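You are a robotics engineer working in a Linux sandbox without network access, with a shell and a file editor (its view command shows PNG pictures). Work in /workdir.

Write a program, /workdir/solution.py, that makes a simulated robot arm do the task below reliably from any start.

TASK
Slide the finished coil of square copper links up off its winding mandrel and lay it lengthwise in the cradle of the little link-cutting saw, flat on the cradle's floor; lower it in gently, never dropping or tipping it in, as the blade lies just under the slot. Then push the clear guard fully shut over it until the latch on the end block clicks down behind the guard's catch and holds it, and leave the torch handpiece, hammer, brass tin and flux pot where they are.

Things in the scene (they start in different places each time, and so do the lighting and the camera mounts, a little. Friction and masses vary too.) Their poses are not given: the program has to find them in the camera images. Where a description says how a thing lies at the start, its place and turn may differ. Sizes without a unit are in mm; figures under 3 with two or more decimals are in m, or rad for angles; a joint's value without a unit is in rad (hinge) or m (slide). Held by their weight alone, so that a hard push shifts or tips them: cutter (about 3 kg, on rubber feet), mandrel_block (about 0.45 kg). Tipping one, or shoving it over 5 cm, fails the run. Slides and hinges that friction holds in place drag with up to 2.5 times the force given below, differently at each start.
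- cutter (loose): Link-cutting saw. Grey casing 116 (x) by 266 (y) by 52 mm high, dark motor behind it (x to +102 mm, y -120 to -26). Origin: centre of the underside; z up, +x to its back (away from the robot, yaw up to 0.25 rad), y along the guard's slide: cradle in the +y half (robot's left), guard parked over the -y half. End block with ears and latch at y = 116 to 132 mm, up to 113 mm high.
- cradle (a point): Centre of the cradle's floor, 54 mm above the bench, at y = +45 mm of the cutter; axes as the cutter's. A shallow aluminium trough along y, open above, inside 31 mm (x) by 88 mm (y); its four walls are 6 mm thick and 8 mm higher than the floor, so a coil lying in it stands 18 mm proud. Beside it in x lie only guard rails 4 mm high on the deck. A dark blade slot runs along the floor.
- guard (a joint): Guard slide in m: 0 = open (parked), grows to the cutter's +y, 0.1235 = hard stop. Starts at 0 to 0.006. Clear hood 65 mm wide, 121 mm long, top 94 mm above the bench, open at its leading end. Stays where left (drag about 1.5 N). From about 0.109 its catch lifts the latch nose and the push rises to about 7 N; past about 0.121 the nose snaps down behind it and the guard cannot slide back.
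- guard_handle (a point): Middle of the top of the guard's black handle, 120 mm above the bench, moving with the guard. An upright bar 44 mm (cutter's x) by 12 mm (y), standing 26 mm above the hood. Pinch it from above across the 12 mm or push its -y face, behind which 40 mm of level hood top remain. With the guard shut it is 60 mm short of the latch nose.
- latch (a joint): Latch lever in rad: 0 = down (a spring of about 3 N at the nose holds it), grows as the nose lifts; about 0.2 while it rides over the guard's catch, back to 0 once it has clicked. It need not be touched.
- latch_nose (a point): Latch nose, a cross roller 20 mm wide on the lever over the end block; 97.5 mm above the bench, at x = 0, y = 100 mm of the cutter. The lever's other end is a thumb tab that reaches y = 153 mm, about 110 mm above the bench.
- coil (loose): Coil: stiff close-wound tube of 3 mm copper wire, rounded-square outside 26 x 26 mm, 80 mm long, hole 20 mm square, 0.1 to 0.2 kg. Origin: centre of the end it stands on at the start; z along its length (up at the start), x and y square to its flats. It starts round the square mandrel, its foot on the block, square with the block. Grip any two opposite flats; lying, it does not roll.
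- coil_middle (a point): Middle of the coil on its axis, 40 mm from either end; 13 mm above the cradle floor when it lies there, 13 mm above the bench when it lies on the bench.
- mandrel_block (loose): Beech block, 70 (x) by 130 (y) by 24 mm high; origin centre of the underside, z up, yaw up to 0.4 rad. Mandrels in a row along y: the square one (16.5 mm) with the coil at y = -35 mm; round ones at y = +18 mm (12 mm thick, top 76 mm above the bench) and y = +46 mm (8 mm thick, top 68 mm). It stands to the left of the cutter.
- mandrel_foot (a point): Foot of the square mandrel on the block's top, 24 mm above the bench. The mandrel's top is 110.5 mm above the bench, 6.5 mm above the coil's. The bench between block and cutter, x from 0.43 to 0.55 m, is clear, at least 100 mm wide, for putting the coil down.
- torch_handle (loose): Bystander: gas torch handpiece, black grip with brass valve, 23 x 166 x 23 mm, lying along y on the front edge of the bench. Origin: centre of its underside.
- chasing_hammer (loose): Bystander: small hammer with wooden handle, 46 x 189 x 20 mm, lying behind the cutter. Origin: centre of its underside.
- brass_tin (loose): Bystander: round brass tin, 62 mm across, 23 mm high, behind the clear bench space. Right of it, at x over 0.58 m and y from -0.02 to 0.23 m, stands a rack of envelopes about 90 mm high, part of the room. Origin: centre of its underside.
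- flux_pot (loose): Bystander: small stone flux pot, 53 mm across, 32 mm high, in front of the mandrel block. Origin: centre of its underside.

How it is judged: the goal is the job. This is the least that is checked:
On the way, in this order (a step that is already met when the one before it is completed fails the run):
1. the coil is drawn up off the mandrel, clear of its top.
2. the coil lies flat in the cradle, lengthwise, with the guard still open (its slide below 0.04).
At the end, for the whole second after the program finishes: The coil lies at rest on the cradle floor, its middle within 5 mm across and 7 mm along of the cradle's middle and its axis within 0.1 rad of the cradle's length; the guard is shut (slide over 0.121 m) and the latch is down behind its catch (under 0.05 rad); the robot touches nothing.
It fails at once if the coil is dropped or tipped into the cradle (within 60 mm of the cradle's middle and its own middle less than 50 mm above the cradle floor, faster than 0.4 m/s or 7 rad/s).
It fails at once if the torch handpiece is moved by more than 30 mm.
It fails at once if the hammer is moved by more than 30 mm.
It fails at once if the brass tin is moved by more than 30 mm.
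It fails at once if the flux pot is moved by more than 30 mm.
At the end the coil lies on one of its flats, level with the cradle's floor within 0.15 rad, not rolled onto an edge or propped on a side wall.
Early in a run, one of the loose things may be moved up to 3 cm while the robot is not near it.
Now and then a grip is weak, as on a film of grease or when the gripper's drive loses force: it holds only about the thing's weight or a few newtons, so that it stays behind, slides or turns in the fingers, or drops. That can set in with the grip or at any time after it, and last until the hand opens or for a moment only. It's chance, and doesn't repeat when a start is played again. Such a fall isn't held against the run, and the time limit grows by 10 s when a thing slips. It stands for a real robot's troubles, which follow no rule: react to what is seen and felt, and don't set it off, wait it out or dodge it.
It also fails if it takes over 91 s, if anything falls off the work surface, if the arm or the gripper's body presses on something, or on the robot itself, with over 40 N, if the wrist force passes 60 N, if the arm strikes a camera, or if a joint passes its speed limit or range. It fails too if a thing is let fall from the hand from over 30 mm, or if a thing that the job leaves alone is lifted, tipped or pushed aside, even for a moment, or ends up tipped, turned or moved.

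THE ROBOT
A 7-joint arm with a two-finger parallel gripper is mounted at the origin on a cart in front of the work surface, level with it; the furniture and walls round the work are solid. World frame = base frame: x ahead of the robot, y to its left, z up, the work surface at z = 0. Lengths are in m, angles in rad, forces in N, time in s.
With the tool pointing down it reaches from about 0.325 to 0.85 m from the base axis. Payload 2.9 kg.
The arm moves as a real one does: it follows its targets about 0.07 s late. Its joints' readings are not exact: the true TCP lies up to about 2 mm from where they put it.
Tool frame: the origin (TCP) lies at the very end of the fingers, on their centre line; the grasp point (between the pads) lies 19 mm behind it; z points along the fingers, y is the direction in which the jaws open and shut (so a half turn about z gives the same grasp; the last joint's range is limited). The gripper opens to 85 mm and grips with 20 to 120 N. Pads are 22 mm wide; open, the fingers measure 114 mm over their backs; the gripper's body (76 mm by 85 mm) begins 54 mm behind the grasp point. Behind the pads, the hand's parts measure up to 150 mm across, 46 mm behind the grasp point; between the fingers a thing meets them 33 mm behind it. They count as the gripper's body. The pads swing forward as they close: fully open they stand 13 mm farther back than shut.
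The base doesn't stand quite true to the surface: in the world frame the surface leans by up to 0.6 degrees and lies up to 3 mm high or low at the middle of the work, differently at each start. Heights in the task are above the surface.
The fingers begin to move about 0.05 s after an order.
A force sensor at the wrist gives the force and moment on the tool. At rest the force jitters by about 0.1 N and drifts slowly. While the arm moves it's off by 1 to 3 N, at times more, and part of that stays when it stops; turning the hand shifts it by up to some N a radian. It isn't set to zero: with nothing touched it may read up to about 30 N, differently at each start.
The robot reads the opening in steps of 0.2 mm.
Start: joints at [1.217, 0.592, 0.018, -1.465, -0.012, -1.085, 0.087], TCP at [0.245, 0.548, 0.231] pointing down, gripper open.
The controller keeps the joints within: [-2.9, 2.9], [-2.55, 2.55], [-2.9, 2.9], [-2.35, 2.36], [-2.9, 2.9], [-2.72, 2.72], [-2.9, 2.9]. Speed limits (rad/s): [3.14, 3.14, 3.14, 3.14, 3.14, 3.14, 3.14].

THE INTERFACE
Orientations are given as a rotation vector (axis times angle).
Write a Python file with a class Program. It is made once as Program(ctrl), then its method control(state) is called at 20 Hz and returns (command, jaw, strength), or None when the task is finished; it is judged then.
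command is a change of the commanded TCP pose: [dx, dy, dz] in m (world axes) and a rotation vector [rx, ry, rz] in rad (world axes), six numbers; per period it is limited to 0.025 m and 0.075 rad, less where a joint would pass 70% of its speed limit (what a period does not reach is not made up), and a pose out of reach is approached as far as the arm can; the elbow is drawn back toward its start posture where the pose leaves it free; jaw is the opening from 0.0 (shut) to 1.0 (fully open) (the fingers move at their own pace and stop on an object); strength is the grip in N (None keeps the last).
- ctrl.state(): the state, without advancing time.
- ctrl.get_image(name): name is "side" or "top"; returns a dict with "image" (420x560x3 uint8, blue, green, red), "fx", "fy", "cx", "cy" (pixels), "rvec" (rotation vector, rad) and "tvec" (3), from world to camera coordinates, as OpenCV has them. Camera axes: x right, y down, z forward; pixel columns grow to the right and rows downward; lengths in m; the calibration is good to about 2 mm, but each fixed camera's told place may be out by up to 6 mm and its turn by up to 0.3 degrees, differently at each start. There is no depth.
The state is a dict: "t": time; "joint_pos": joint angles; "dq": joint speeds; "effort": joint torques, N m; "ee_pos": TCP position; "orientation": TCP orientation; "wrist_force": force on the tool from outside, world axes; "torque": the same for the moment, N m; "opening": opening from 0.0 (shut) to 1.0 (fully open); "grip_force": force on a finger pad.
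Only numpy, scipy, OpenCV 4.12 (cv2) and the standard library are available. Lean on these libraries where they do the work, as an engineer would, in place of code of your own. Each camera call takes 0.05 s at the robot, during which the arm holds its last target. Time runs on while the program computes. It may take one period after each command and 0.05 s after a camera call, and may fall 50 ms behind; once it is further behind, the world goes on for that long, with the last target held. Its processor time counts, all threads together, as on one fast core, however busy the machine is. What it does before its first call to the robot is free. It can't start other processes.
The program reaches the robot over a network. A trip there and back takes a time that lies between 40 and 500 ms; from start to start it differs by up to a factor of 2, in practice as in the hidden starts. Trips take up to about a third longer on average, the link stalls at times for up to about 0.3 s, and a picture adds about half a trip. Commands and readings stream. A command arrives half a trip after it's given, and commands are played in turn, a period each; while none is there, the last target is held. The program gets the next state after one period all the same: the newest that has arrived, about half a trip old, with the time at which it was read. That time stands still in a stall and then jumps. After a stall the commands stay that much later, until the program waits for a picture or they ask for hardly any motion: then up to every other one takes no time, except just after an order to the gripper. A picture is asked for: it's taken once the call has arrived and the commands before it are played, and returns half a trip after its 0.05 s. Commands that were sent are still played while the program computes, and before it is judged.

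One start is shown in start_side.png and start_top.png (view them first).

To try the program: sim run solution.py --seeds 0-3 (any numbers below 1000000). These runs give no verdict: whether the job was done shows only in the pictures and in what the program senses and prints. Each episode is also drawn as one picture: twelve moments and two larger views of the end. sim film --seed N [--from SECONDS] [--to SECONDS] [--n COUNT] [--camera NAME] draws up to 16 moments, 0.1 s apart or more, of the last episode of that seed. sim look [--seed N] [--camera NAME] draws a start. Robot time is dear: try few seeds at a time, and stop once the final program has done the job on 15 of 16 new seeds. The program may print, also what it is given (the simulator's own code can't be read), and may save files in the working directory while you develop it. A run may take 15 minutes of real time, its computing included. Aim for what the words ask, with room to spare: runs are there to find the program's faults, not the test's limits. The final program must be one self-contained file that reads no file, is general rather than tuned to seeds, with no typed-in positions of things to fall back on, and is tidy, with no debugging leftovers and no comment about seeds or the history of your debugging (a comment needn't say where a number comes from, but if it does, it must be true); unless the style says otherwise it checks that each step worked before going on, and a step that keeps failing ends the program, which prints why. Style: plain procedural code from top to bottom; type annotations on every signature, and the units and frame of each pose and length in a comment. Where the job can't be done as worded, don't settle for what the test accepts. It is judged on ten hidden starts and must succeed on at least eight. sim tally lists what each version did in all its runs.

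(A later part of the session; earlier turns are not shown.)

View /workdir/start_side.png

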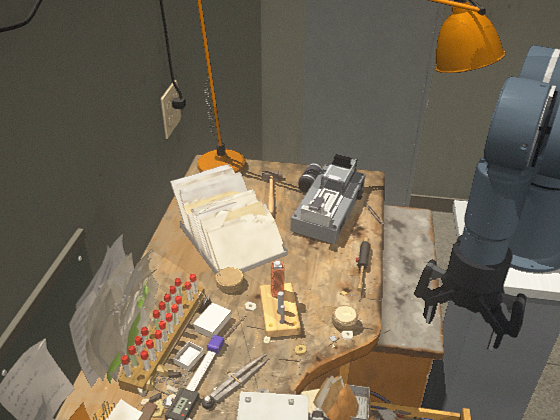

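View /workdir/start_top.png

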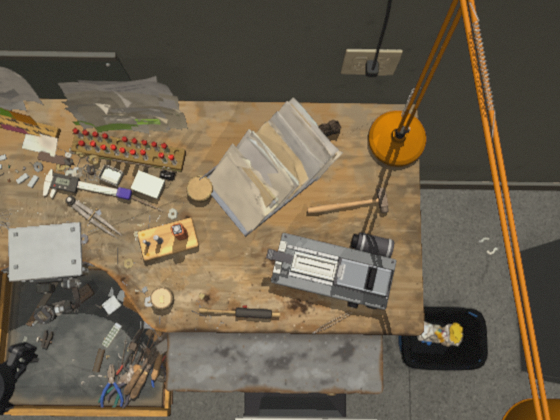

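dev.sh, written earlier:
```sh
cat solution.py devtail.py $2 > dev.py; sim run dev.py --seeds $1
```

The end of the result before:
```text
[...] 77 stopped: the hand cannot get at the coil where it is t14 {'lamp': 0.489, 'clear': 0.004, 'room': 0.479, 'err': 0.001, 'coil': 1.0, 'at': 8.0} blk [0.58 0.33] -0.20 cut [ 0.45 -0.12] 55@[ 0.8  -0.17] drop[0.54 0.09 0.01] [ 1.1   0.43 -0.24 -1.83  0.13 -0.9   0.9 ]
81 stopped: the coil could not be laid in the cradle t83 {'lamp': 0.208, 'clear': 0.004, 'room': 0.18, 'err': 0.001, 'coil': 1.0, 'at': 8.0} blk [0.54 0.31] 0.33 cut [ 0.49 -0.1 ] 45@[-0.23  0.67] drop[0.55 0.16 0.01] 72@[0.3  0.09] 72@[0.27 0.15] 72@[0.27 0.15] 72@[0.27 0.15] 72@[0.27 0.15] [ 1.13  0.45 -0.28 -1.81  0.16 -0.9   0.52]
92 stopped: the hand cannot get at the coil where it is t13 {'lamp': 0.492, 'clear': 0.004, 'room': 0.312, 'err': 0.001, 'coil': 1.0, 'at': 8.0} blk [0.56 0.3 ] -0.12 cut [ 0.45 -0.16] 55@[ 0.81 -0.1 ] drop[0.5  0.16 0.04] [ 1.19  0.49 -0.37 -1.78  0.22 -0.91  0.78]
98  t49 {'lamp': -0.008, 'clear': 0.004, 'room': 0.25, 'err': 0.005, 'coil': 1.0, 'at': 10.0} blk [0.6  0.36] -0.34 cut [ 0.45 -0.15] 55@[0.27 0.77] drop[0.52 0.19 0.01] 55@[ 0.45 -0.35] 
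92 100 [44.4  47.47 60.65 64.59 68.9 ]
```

```bash
cd /workdir && wc -l solution.py && cat solution.py | sed -n 1,480p
```

```bash
cd /workdir && sed -n '481,$p' solution.py
```

```bash
cd /workdir && cat dev.sh devtail.py inj.py ed.py fin.py; sim tally
```

```text
1047 solution.py
"""Take the coil off its mandrel, lay it in the saw's cradle and latch the guard.

The coil is gripped with the fingers at 55 degrees to its axis, so that one grip
serves both to draw it off upright and to lay it down clear of guard and latch.

Units: m, rad, N and s, unless a comment says mm or px. A pose is a 4x4 matrix
in the world (robot base) frame, unless a comment names another frame. The tool,
cutter and block frames are those of the task; the coil frame has its origin in
the middle of the coil, z along it and x, y square to its flats.
"""
from collections.abc import Callable, Generator, Sequence
from dataclasses import dataclass, field
from itertools import product
from typing import Any

import cv2
import numpy as np
from scipy.ndimage import map_coordinates
from scipy.optimize import least_squares, minimize
from scipy.spatial.transform import Rotation

cv2.setNumThreads(1)

Array = np.ndarray
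Steps = Generator[Array, None, Any]  # yields one TCP pose change per period

MM = 0.001  # m
PERIOD = 0.05  # s
UP = np.array([0.0, 0.0, 1.0])  # world
NO_AXES = np.zeros((0, 3))

# Arm: joint values in rad; LINKS holds the offset that follows each joint, in m in that joint's frame.
START_JOINTS = np.array([1.217, 0.592, 0.018, -1.465, -0.012, -1.085, 0.087])
JOINT_LIMITS = np.array([2.9, 2.55, 2.9, 2.35, 2.9, 2.72, 2.9])
JOINT_AXES = np.array([[0, 0, 1], [0, 1, 0], [0, 0, 1], [0, -1, 0], [0, 0, 1], [0, -1, 0], [0, 0, 1]], float)
LINKS = np.array([[0, 0, 0.3712], [0, 0.1266, 0.4755], [0, 0, 0], [0, -0.0993, 0.3736], [0, 0, 0],
                  [0, -0.074, 0.3591], [0, 0, 0]])
ELBOW_PULL = np.array([0, 0.06, 0.075, 0.09, 0.06, 0.045, 0])  # toward the start posture, per planning step
FULL_GAP = 0.085  # m between the pads when fully open

COIL_WIDTH, COIL_LENGTH = 0.026, 0.080  # m
GRIP_ANGLE = np.radians(55)  # between the fingers and the coil's axis
GRIP_FORCE = 70.0  # N
TOUCH_SPEED = 0.007  # m/s
CLEAR_GAP = 0.046  # m between the pads when going round the coil
TIP_HEIGHT = 0.013  # m from the lying coil's underside to the pads' lowest corner
CRADLE_SEAT = np.array([0, 45, 67]) * MM  # cutter frame: middle of the coil in the cradle
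AIM_TRIM = np.array([0.8, -1.3, 0]) * MM  # cutter frame: takes out the steady bias of aiming at that seat
MANDREL_FOOT = np.array([0, -35, 24]) * MM  # block frame
MANDREL_LENGTH = 0.0865  # m
HANDLE_OPEN_Y = -0.0835  # m, cutter frame: the handle at slide 0
GUARD_LATCHED = 0.1215  # m of slide, past which the latch is down behind the catch
TRAVEL_HEIGHT = 0.16  # m, world z of the TCP at which a held coil clears everything
BENCH_PLAY = 0.006  # m that the bench may lie above or below world z = 0
WRIST_MAX_X = 0.74  # m, world: keeps the wrist off the back wall
SEARCH_AREA = (0.30, 0.72, -0.36, 0.44)  # m, world: x from, x to, y from, y to

# Solids as (x from, x to, y from, y to, z from, z to), in mm in the frame of their owner.
CUTTER_SOLIDS = [(-58, 58, -133, 133, 0, 56), (58, 102, -120, -26, 0, 65), (-33, 33, -130, 0, 50, 94),
                 (-17, 17, -28, -6, 90, 101), (-22, 22, -90, -71, 90, 120), (-36, 36, 116, 132, 50, 86),
                 (-18, 18, 95, 153, 86, 113)]
BLOCK_SOLIDS = [(-35, 35, -65, 65, 0, 24), (-8, 8, -43, -27, 0, 110.5), (-6, 6, 12, 24, 0, 76),
                (-4, 4, 42, 50, 0, 68)]
RACK_PLACE = np.array([0.565, 0.145, 0.0, 0.66])  # world x, y, z, yaw: near corner of the room's envelope rack
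RACK_SOLIDS = [(0, 175, -270, 0, 0, 90)]


class Failure(Exception):
    """The job cannot go on."""


class Retry(Exception):
    """This try at the coil went wrong; the hand is empty and the coil must be found again."""


# ---------------------------------------------------------------- geometry

def turn(rotvec: Array) -> Array:
    """Rotation matrix of a rotation vector in rad."""
    return cv2.Rodrigues(np.asarray(rotvec, float))[0]


def rotvec_of(rotation: Array) -> Array:
    return Rotation.from_matrix(rotation).as_rotvec()


def pose(position: Array, rotation: Array) -> Array:
    result = np.eye(4)
    result[:3, :3], result[:3, 3] = rotation, position
    return result


def upright(place: Array) -> Array:
    """Pose of (x, y, z, yaw), world."""
    return pose(place[:3], turn(place[3] * UP))


def yaw_of(frame: Array) -> float:
    return float(np.arctan2(frame[1, 0], frame[0, 0]))


def shifted(frame: Array, offset: Array) -> Array:
    """The pose moved by an offset in m, world axes."""
    return pose(frame[:3, 3] + offset, frame[:3, :3])


def at_height(frame: Array, z: float) -> Array:
    """The pose moved up or down to world height z in m."""
    return shifted(frame, (z - frame[2, 3]) * UP)


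def from_frame(frame: Array, points: Array) -> Array:
    return points @ frame[:3, :3].T + frame[:3, 3]


def into_frame(frame: Array, points: Array) -> Array:
    return (points - frame[:3, 3]) @ frame[:3, :3]


def pose_change(start: Array, end: Array) -> Array:
    """Shift in m and rotation vector in rad from one pose to another, world axes."""
    return np.r_[end[:3, 3] - start[:3, 3], rotvec_of(end[:3, :3] @ start[:3, :3].T)]


def corners(solid: tuple) -> Array:
    """Corners in m of a solid given in mm, in the same frame."""
    return np.array(list(product(solid[0:2], solid[2:4], solid[4:6]))) * MM


def hand_pose(values: Array) -> Array:
    """TCP pose of (x, y, z, lean about x, lean about y, spin), world; zero lean points down."""
    down = np.diag([1.0, -1.0, -1.0])
    return pose(values[:3], turn([values[3], values[4], 0]) @ turn(values[5] * UP) @ down)


def hand_values(tcp: Array) -> Array:
    """Inverse of hand_pose, with the spin wound so that the last joint stays within its range."""
    axis = np.cross(-UP, tcp[:3, 2])
    lean = axis / np.sinc(np.arccos(np.clip(-tcp[2, 2], -1, 1)) / np.pi)
    middle = np.arctan2(tcp[1, 3], tcp[0, 3])
    spin = (yaw_of(turn(-lean) @ tcp[:3, :3]) - middle + np.pi) % (2 * np.pi) - np.pi + middle
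    return np.r_[tcp[:3, 3], lean[:2], spin]


def arm_frames(joints: Array) -> tuple[Array, Array, Array]:
    """TCP pose, and a point in m on each joint's axis and that axis's direction, world."""
    position, rotation, points, axes = np.zeros(3), np.eye(3), [], []
    for angle, axis, link in zip(joints, JOINT_AXES, LINKS):
        points.append(position)
        axes.append(rotation @ axis)
        rotation = rotation @ turn(angle * axis)
        position = position + rotation @ link
    return pose(position, rotation @ np.diag([-1.0, -1.0, 1.0])), np.array(points), np.array(axes)


def hand_solids(gap: float) -> list[tuple]:
    """Fingers, their links and the body, in mm in the tool frame, for a gap in m."""
    half = gap / 2 / MM
    return [(-11, 11, half, half + 14, -42, 0), (-11, 11, -half - 14, -half, -42, 0),
            (-15, 15, -half - 30, half + 30, -60, -42), (-20, 20, -72, 72, -105, -56),
            (-38, 38, -43, 43, -150, -73), (-48, 48, -48, 48, -280, -150)]


# ---------------------------------------------------------------- pictures

@dataclass
class View:
    camera: Array  # world-to-camera transform
    focal: Array  # px
    centre: Array  # px
    correction: Array  # px, hand-eye correction shared by all views of this camera
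    layers: Array  # log brightness, greyness and plain brightness, scaled so that a clear edge is about 1
    redness: Array  # about 0 on wood and on grey, 0.1 to 0.3 on copper
    hidden: Array  # 1 where the robot may be in the way


BRIGHT, GREY, LIGHT = 0, 1, 2


def make_view(shot: dict, correction: Array) -> View:
    """Prepare a camera picture; the correction in px moves its principal point."""
    image = shot["image"].astype(np.float32)
    blue, green, red = cv2.split(image)
    brightness = np.log(blue + green + red + 60) / 0.35
    greyness = (blue - red) / (blue + green + red + 30) / 0.12
    layers = np.array([cv2.GaussianBlur(layer, (0, 0), 0.7) for layer in (brightness, greyness, (blue + green + red) / 200)])
    redness = (red - green - 0.8 * np.abs(green - blue)) / (red + 20)
    redness[cv2.dilate(redness, np.ones((3, 3))) > 0.45] = 0  # red paint
    redness = cv2.morphologyEx(redness, cv2.MORPH_CLOSE, np.ones((3, 3)))  # fills overexposed glints
    return View(pose(np.ravel(shot["tvec"]), turn(shot["rvec"])), np.array([shot["fx"], shot["fy"]]),
                np.array([shot["cx"], shot["cy"]]), correction, layers, redness, np.zeros_like(redness))


def project(view: View, points: Array) -> Array:
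    """Pixels (column, row) of world points in m."""
    seen = from_frame(view.camera, points)
    return seen[..., :2] / seen[..., 2:] * view.focal + view.centre + view.correction


def sample(image: Array, pixels: Array) -> Array:
    return map_coordinates(image, [pixels[..., 1], pixels[..., 0]], order=1, mode="nearest")


def paint_solids(view: View, mask: Array, frame: Array, solids: list[tuple]) -> None:
    """Set the mask to 1 over solids given in mm in the frame."""
    for solid in solids:
        outline = cv2.convexHull(np.int32(16 * project(view, from_frame(frame, corners(solid)))))
        cv2.fillConvexPoly(mask, outline, 1.0, shift=4)


def hide_robot(view: View, joints: Array, gap: float) -> None:
    """Mark the pixels that the hand, wrist and forearm may cover; the gap is in m."""
    tcp, points, _ = arm_frames(joints)
    paint_solids(view, view.hidden, tcp, hand_solids(gap))
    wrist = from_frame(tcp, np.array([0, 0, -LINKS[5, 2]]))
    for start, end in ((wrist, points[5]), (points[5], points[3]), (points[3], points[1])):
        for point in np.linspace(start, end, 8):
            radius = 0.09 * view.focal[0] / from_frame(view.camera, point)[2]  # px, of a 0.09 m ball
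            cv2.circle(view.hidden, np.int32(project(view, point)).tolist(), int(radius), 1.0, -1)


def plan_view(view: View, image: Array, z: float, step: float) -> tuple[Array, Array]:
    """The image over the search area at height z, and its grid of world points; step in m."""
    x, y = np.meshgrid(np.arange(*SEARCH_AREA[:2], step), np.arange(*SEARCH_AREA[2:], step), indexing="ij")
    points = np.dstack([x, y, np.full_like(x, z)])
    return cv2.remap(image, np.float32(project(view, points)), None, cv2.INTER_LINEAR), points


# ---------------------------------------------------------------- finding things by their edges
# A mark is a row (high point, low point, layer): the layer's value is higher at the first point
# than at the second. The points are in m in the frame of the thing.

def edge(start: tuple, end: tuple, count: int, high: tuple, low: tuple, layer: int = BRIGHT) -> Array:
    """Marks along a line, the two points of each set off from it by high and low; all in mm."""
    line = np.linspace(start, end, count)
    return np.c_[(line + high) * MM, (line + low) * MM, np.full(count, layer)]


def mirrored(*parts: Array) -> Array:
    """The marks together with their mirror images in x."""
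    marks = np.vstack(parts)
    return np.vstack([marks, marks * [-1, 1, 1, -1, 1, 1, 1]])


def screw(x: float, y: float) -> Array:
    """Marks of a dark screw head on the cutter's deck, at x, y in mm in the cutter frame."""
    return np.vstack([edge((x, y, 52), (x, y, 52), 2, (5 * dx, 5 * dy, 0), (dx, dy, 0))
                      for dx, dy in ((1, 0), (-1, 0), (0, 1), (0, -1))])


CUTTER_FROM_TOP = mirrored(
    edge((0, 12, 54), (0, 78, 54), 14, (3.5, 0, 0), (0, 0, 0)),  # blade slot
    edge((21.5, 4, 62), (21.5, 92, 62), 8, (-2, 0, 0), (2, 0, 0)),  # cradle rim
    edge((57.5, -20, 52), (57.5, 128, 52), 14, (-2, 0, 0), (2, 0, 0)),  # deck
    edge((40, 132.5, 52), (54, 132.5, 52), 4, (0, -2, 0), (0, 2, 0)),
    edge((59, -20, 40), (59, 128, 40), 12, (-6, 0, 0), (6, 0, 0), GREY),  # casing against the bench
    edge((25, 135, 40), (54, 135, 40), 4, (0, -6, 0), (0, 6, 0), GREY),
    edge((22, 116, 86), (33, 116, 86), 4, (0, 2, 0), (0, -2, 0)),  # end block
    edge((36, 119, 86), (36, 129, 86), 3, (-2, 0, 0), (2, 0, 0)),
    screw(50, 124), screw(50, -124))
CUTTER_FROM_SIDE = mirrored(
    edge((39, 133, 50), (55, 133, 50), 5, (0, -3.5, 0), (0, 0, -2.5)),  # deck over the end face
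    edge((4, 133, 7.5), (54, 133, 7.5), 8, (0, 0, 3), (0, 0, -3), GREY),  # end face against the bench
    edge((57.5, 20, 52), (57.5, 128, 52), 10, (-2, 0, 0), (2, 0, 0)),  # deck's long edge
    edge((32.5, 10, 56), (32.5, 90, 56), 6, (-2, 0, 0), (2, 0, 0)),  # rail
    edge((22, 132, 85), (34, 132, 85), 4, (0, -3.5, 0), (0, 0, -2.5)),  # end block
    screw(50, 124), screw(50, 124))
BLOCK_FROM_TOP = mirrored(*(  # brighter and less grey than the bench
    edge(start, end, count, np.multiply(outward, -sign), np.multiply(outward, sign), layer)
    for start, end, count, outward in (((35, -60, 24), (35, 60, 24), 20, (2, 0, 0)),
                                       ((3, 65, 24), (31, 65, 24), 5, (0, 2, 0)),
                                       ((3, -65, 24), (31, -65, 24), 5, (0, -2, 0)))
    for layer, sign in ((BRIGHT, 1), (GREY, -1))))
HANDLE_FROM_TOP = mirrored(  # with the handle at the origin
    edge((2, -4.8, 120), (18, -4.8, 120), 5, (0, -2, 0), (0, 2, 0), LIGHT),
    edge((2, 7.2, 94), (18, 7.2, 94), 5, (0, 2, 0), (0, -2, 0), LIGHT),
    edge((0, -1, 110), (0, 2, 110), 5, (27, 0, 0), (15, 0, 0)))


def pad_marks(gap: float, side: float) -> Array:
    """Marks of the pads' light flanks on the tool's +x or -x side (1 or -1); the gap is in m."""
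    half = gap / 2 / MM
    tip = np.sqrt(57 ** 2 - (half - 6) ** 2) - 56.7  # mm, tool z: the pads swing back as they open
    x, y, root = 11 * side, half + 4.3, tip - 37
    marks = np.vstack([edge((x, y, root + 4), (x, y, tip - 10), 6, (0, 0, 0), (0, 5.5, 0)),
                       edge((x, y, root + 4), (x, y, tip - 10), 6, (0, 0, 0), (0, -4.5, 0)),
                       edge((x, y - 1, root), (x, y + 1, root), 6, (0, 0, 2.2), (0, 0, -2.2), LIGHT)])
    return np.vstack([marks, marks * [1, -1, 1, 1, -1, 1, 1]])


def mark_score(view: View, marks: Array, frame: Array, shifts: Array) -> Array:
    """Mean contrast (-1 to 1) of the marks of a thing at a pose, for each picture shift in px."""
    pixels = project(view, from_frame(frame, marks[:, :6].reshape(-1, 2, 3))) + shifts[:, None, None]
    layer = np.broadcast_to(marks[:, 6, None], pixels.shape[:-1])
    values = map_coordinates(view.layers, [layer, pixels[..., 1], pixels[..., 0]], order=1, mode="nearest")
    contrast = np.tanh(0.7 * (values[..., 0] - values[..., 1]))
    return (contrast * (1 - sample(view.hidden, pixels[..., 0, :]))).mean(axis=1)


def shift_grid(reach: int) -> Array:
    """All whole picture shifts up to reach px each way."""
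    return np.array(list(product(range(-reach, reach + 1), repeat=2)), float)


def climb(score: Callable[[Array], float], start: Array, steps: Array) -> tuple[Array, float]:
    """The local maximum of a score and its value; steps gives each unknown's scale."""
    simplex = np.vstack([np.zeros(len(start)), np.eye(len(start))])
    best = minimize(lambda d: -score(start + d * steps), simplex[0], method="Nelder-Mead",
                    options={"initial_simplex": simplex, "xatol": 0.05, "fatol": 1e-3})
    return start + best.x * steps, -float(best.fun)


def match_shift(view: View, marks: Array, frame: Array, reach: int) -> tuple[Array, float]:
    """Picture shift in px at which the marks fit best, and their score."""
    shifts = shift_grid(reach)
    start = shifts[mark_score(view, marks, frame, shifts).argmax()]
    return climb(lambda shift: mark_score(view, marks, frame, shift[None])[0], start, np.full(2, 0.5))


def slide_to_pixel(view: View, point: Array, pixel: Array, directions: Array) -> Array:
    """Move a world point in m along two world directions until it is seen at the pixel."""
    for _ in range(2):
        seen = project(view, point)
        slopes = (project(view, point + MM * directions) - seen) / MM
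        point = point + np.linalg.solve(slopes.T, pixel - seen) @ directions
    return point


def match_on_bench(top: View, marks: Array, guess: Array, reach: int, yaws: Array) -> tuple[Array, float]:
    """Pose and score of an upright thing within reach px of a guessed pose, trying the yaws."""
    origin, shifts = guess[:3, 3], shift_grid(reach)
    scores = np.array([mark_score(top, marks, upright(np.r_[origin, yaw]), shifts) for yaw in yaws])
    i, j = np.unravel_index(scores.argmax(), scores.shape)
    x, y, z = slide_to_pixel(top, origin, project(top, origin) + shifts[j], np.eye(3)[:2])
    best, score = climb(lambda p: mark_score(top, marks, upright(np.insert(p, 2, z)), np.zeros((1, 2)))[0],
                        np.array([x, y, yaws[i]]), np.array([MM, MM, 0.01]))
    return upright(np.insert(best, 2, z)), score


def spot_cutter(top: View) -> Array:
    """Rough cutter pose, from the grey patch that it makes on the wooden bench."""
    step = 0.003  # m
    grey, points = plan_view(top, np.clip(top.layers[GREY] + 1.4, 0, 1), 0.052, step)
    x, y = np.meshgrid(np.arange(-30, 31) * step, np.arange(-55, 56) * step, indexing="ij")
    matches = []
    for yaw in np.arange(-0.4, 0.41, 0.05):
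        u, v = np.cos(yaw) * x + np.sin(yaw) * y, np.cos(yaw) * y - np.sin(yaw) * x  # m, cutter frame
        shape = sum((u > s[0] * MM) & (u < s[1] * MM) & (v > s[2] * MM) & (v < s[3] * MM) for s in CUTTER_SOLIDS[:2])
        _, score, _, (j, i) = cv2.minMaxLoc(cv2.matchTemplate(grey, np.float32(shape), cv2.TM_CCOEFF_NORMED))
        matches.append((score, *points[i + 30, j + 55, :2], 0.0, yaw))
    return upright(np.array(max(matches)[1:]))


def fit_cutter(top: View, guess: Array, reach: int = 17) -> Array:
    """Cutter pose within reach px (2 mm each) of a guess, at the guess's height."""
    cutter, score = match_on_bench(top, CUTTER_FROM_TOP, guess, reach, yaw_of(guess) + np.arange(-0.15, 0.16, 0.03))
    if score < 0.15:
        raise Failure("the cutter is not to be seen from above")
    return cutter


def cutter_offset(top: View, side: View, cutter: Array) -> tuple[Array, Array]:
    """Shifts in m, world, that make a cutter pose agree with the side view: in height, and across.

    The first runs along the top camera's line of sight, so it keeps the fit to the top view.
    """
    shift, score = match_shift(side, CUTTER_FROM_SIDE, cutter, 7)
    if score < 0.12:
        raise Failure("the cutter is not to be seen from the side")
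    end = from_frame(cutter, np.array([0, 0.12, 0.05]))  # m, world: its end that faces the side camera
    sight = end - np.linalg.inv(top.camera)[:3, 3]
    offset = slide_to_pixel(side, end, project(side, end) + shift, np.array([sight, cutter[:3, 0]])) - end
    height = sight * offset[2] / sight[2]
    return height, offset - height


def guard_slide(top: View, cutter: Array) -> float:
    """The guard's slide in m, from where its handle is seen."""
    slides = np.arange(-0.005, 0.135, 0.00025)
    handles = from_frame(cutter, np.c_[0 * slides, HANDLE_OPEN_Y + slides, 0 * slides + 0.107])
    shifts = project(top, handles) - project(top, from_frame(cutter, 0.107 * UP))
    scores = mark_score(top, HANDLE_FROM_TOP, cutter, shifts)
    if scores.max() < 0.15:
        raise Failure("the guard's handle is not to be seen")
    return float(slides[scores.argmax()])


def fit_block(top: View, coil: Array) -> Array:
    """Block pose, given the pose of the coil that stands on its mandrel."""
    foot = coil[:3, 3] - COIL_LENGTH / 2 * UP
    guesses = [upright(np.r_[foot - turn(yaw * UP) @ MANDREL_FOOT, yaw]) for yaw in np.arange(-0.7, 0.71, 0.025)]
    guess = max(guesses, key=lambda g: mark_score(top, BLOCK_FROM_TOP, g, shift_grid(2)).max())
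    block, score = match_on_bench(top, BLOCK_FROM_TOP, guess, 2, np.array([yaw_of(guess)]))
    if score < 0.07:
        raise Failure("the mandrel block is not to be seen")
    return block


# ---------------------------------------------------------------- finding the coil by its colour

# m, coil frame: corners of a bevelled prism with the coil's outline, which the round wire makes a little slim.
COIL_CORNERS = np.array([(sx * x, sy * y, z) for x, y in ((12.5, 10), (10, 12.5))
                         for sx, sy, z in product((-1, 1), (-1, 1), (-39, 39))]) * MM


def coil_cover(view: View, coil: Array, pixels: Array) -> Array:
    """How far (0 to 1) the coil at a pose covers each pixel."""
    outline = project(view, from_frame(coil, COIL_CORNERS))
    outline = outline[cv2.convexHull(np.float32(outline), returnPoints=False)[:, 0]]
    sides = np.roll(outline, -1, axis=0) - outline
    inward = sides[:, ::-1] * [-1, 1] / np.linalg.norm(sides, axis=1, keepdims=True)
    depth = (inward @ pixels.T - (inward * outline).sum(axis=1, keepdims=True)).min(axis=0)  # px
    return 0.5 + 0.5 * np.tanh(depth)


def copper_patch(view: View, middle: Array, hidden: Array) -> tuple[Array, Array, Array]:
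    """Pixels round a world point in m, how coppery each is (0 to 1), and how much each counts."""
    pixels = np.int32(project(view, middle)) + np.int32(shift_grid(28))
    columns, rows = np.clip(pixels, 0, np.array(hidden.shape[::-1]) - 1).T
    redness = view.redness[rows, columns]
    ground = max(np.median(redness), 0.0)
    level = max(np.sort(redness)[-80] - ground, 0.07)
    copper = np.clip(((redness - ground) / level - 0.2) / 0.5, 0, 1)
    return pixels, copper, np.maximum(copper > 0.5, 1 - hidden[rows, columns])


def fit_coil(views: list[View], guess: Array, axes: Array, covers: Sequence[tuple[Array, list]] = (),
             directions: Array = np.eye(3)) -> tuple[Array, float]:
    """Coil pose near a guess, and the overlap (0 to 1) of its outline with the copper in the worse view.

    The coil may turn about the world axes and shift along the world directions given. Covers are
    (pose, solids) that may hide part of it. The last view is the side one; it may shift sideways,
    so it settles only height and pitch.
    """
    patches = []
    for view in views:
        hidden = view.hidden.copy()
        for frame, solids in covers:
            paint_solids(view, hidden, frame, solids)
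        patches.append(copper_patch(view, guess[:3, 3], hidden))

    def coil_at(p: Array) -> Array:  # p: side view shift in px, shifts in mm, turns in units of 0.03 rad
        shift, turns = np.split(p[1:], [len(directions)])
        return pose(guess[:3, 3] + MM * shift @ directions, turn(0.03 * turns @ axes) @ guess[:3, :3])

    def outlines(p: Array) -> list[Array]:
        coil = coil_at(p)
        return [coil_cover(view, coil, patch[0] - [p[0] * (view is views[-1]), 0])
                for view, patch in zip(views, patches)]

    def misfit(p: Array) -> Array:
        errors = [(cover - copper) * weight for cover, (_, copper, weight) in zip(outlines(p), patches)]
        return np.concatenate([*errors, 0.3 * p[:1], 0.04 * p[1:]])

    start = np.zeros(1 + len(directions) + len(axes))
    best = least_squares(misfit, start, method="lm", x_scale=1.0, ftol=1e-3, max_nfev=200).x
    overlaps = [(np.minimum(cover, copper) @ weight + 10) / (np.maximum(cover, copper) @ weight + 10)
                for cover, (_, copper, weight) in zip(outlines(best), patches)]
    return coil_at(best), float(min(overlaps))


def spot_copper(views: list[View]) -> Array:
    """World point in m over the bench at which both views show a large patch of copper."""
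    patches = [cv2.GaussianBlur(np.clip(view.redness - 0.04, 0, 0.12), (0, 0), 4) for view in views]
    spots = []
    for z in np.arange(0.01, 0.15, 0.01):
        (top, points), (side, _) = (plan_view(view, patch, z, 0.004) for view, patch in zip(views, patches))
        spots.append(((top * side).max(), *points.reshape(-1, 3)[(top * side).argmax()]))
    return np.array(max(spots)[1:])


def is_standing(coil: Array) -> bool:
    return bool(abs(coil[2, 2]) > 0.8)


def is_on_mandrel(coil: Array, block: Array) -> bool:
    offset = coil[:3, 3] - from_frame(block, MANDREL_FOOT)  # m, world
    return is_standing(coil) and bool(np.linalg.norm(offset[:2]) < 0.02)
```

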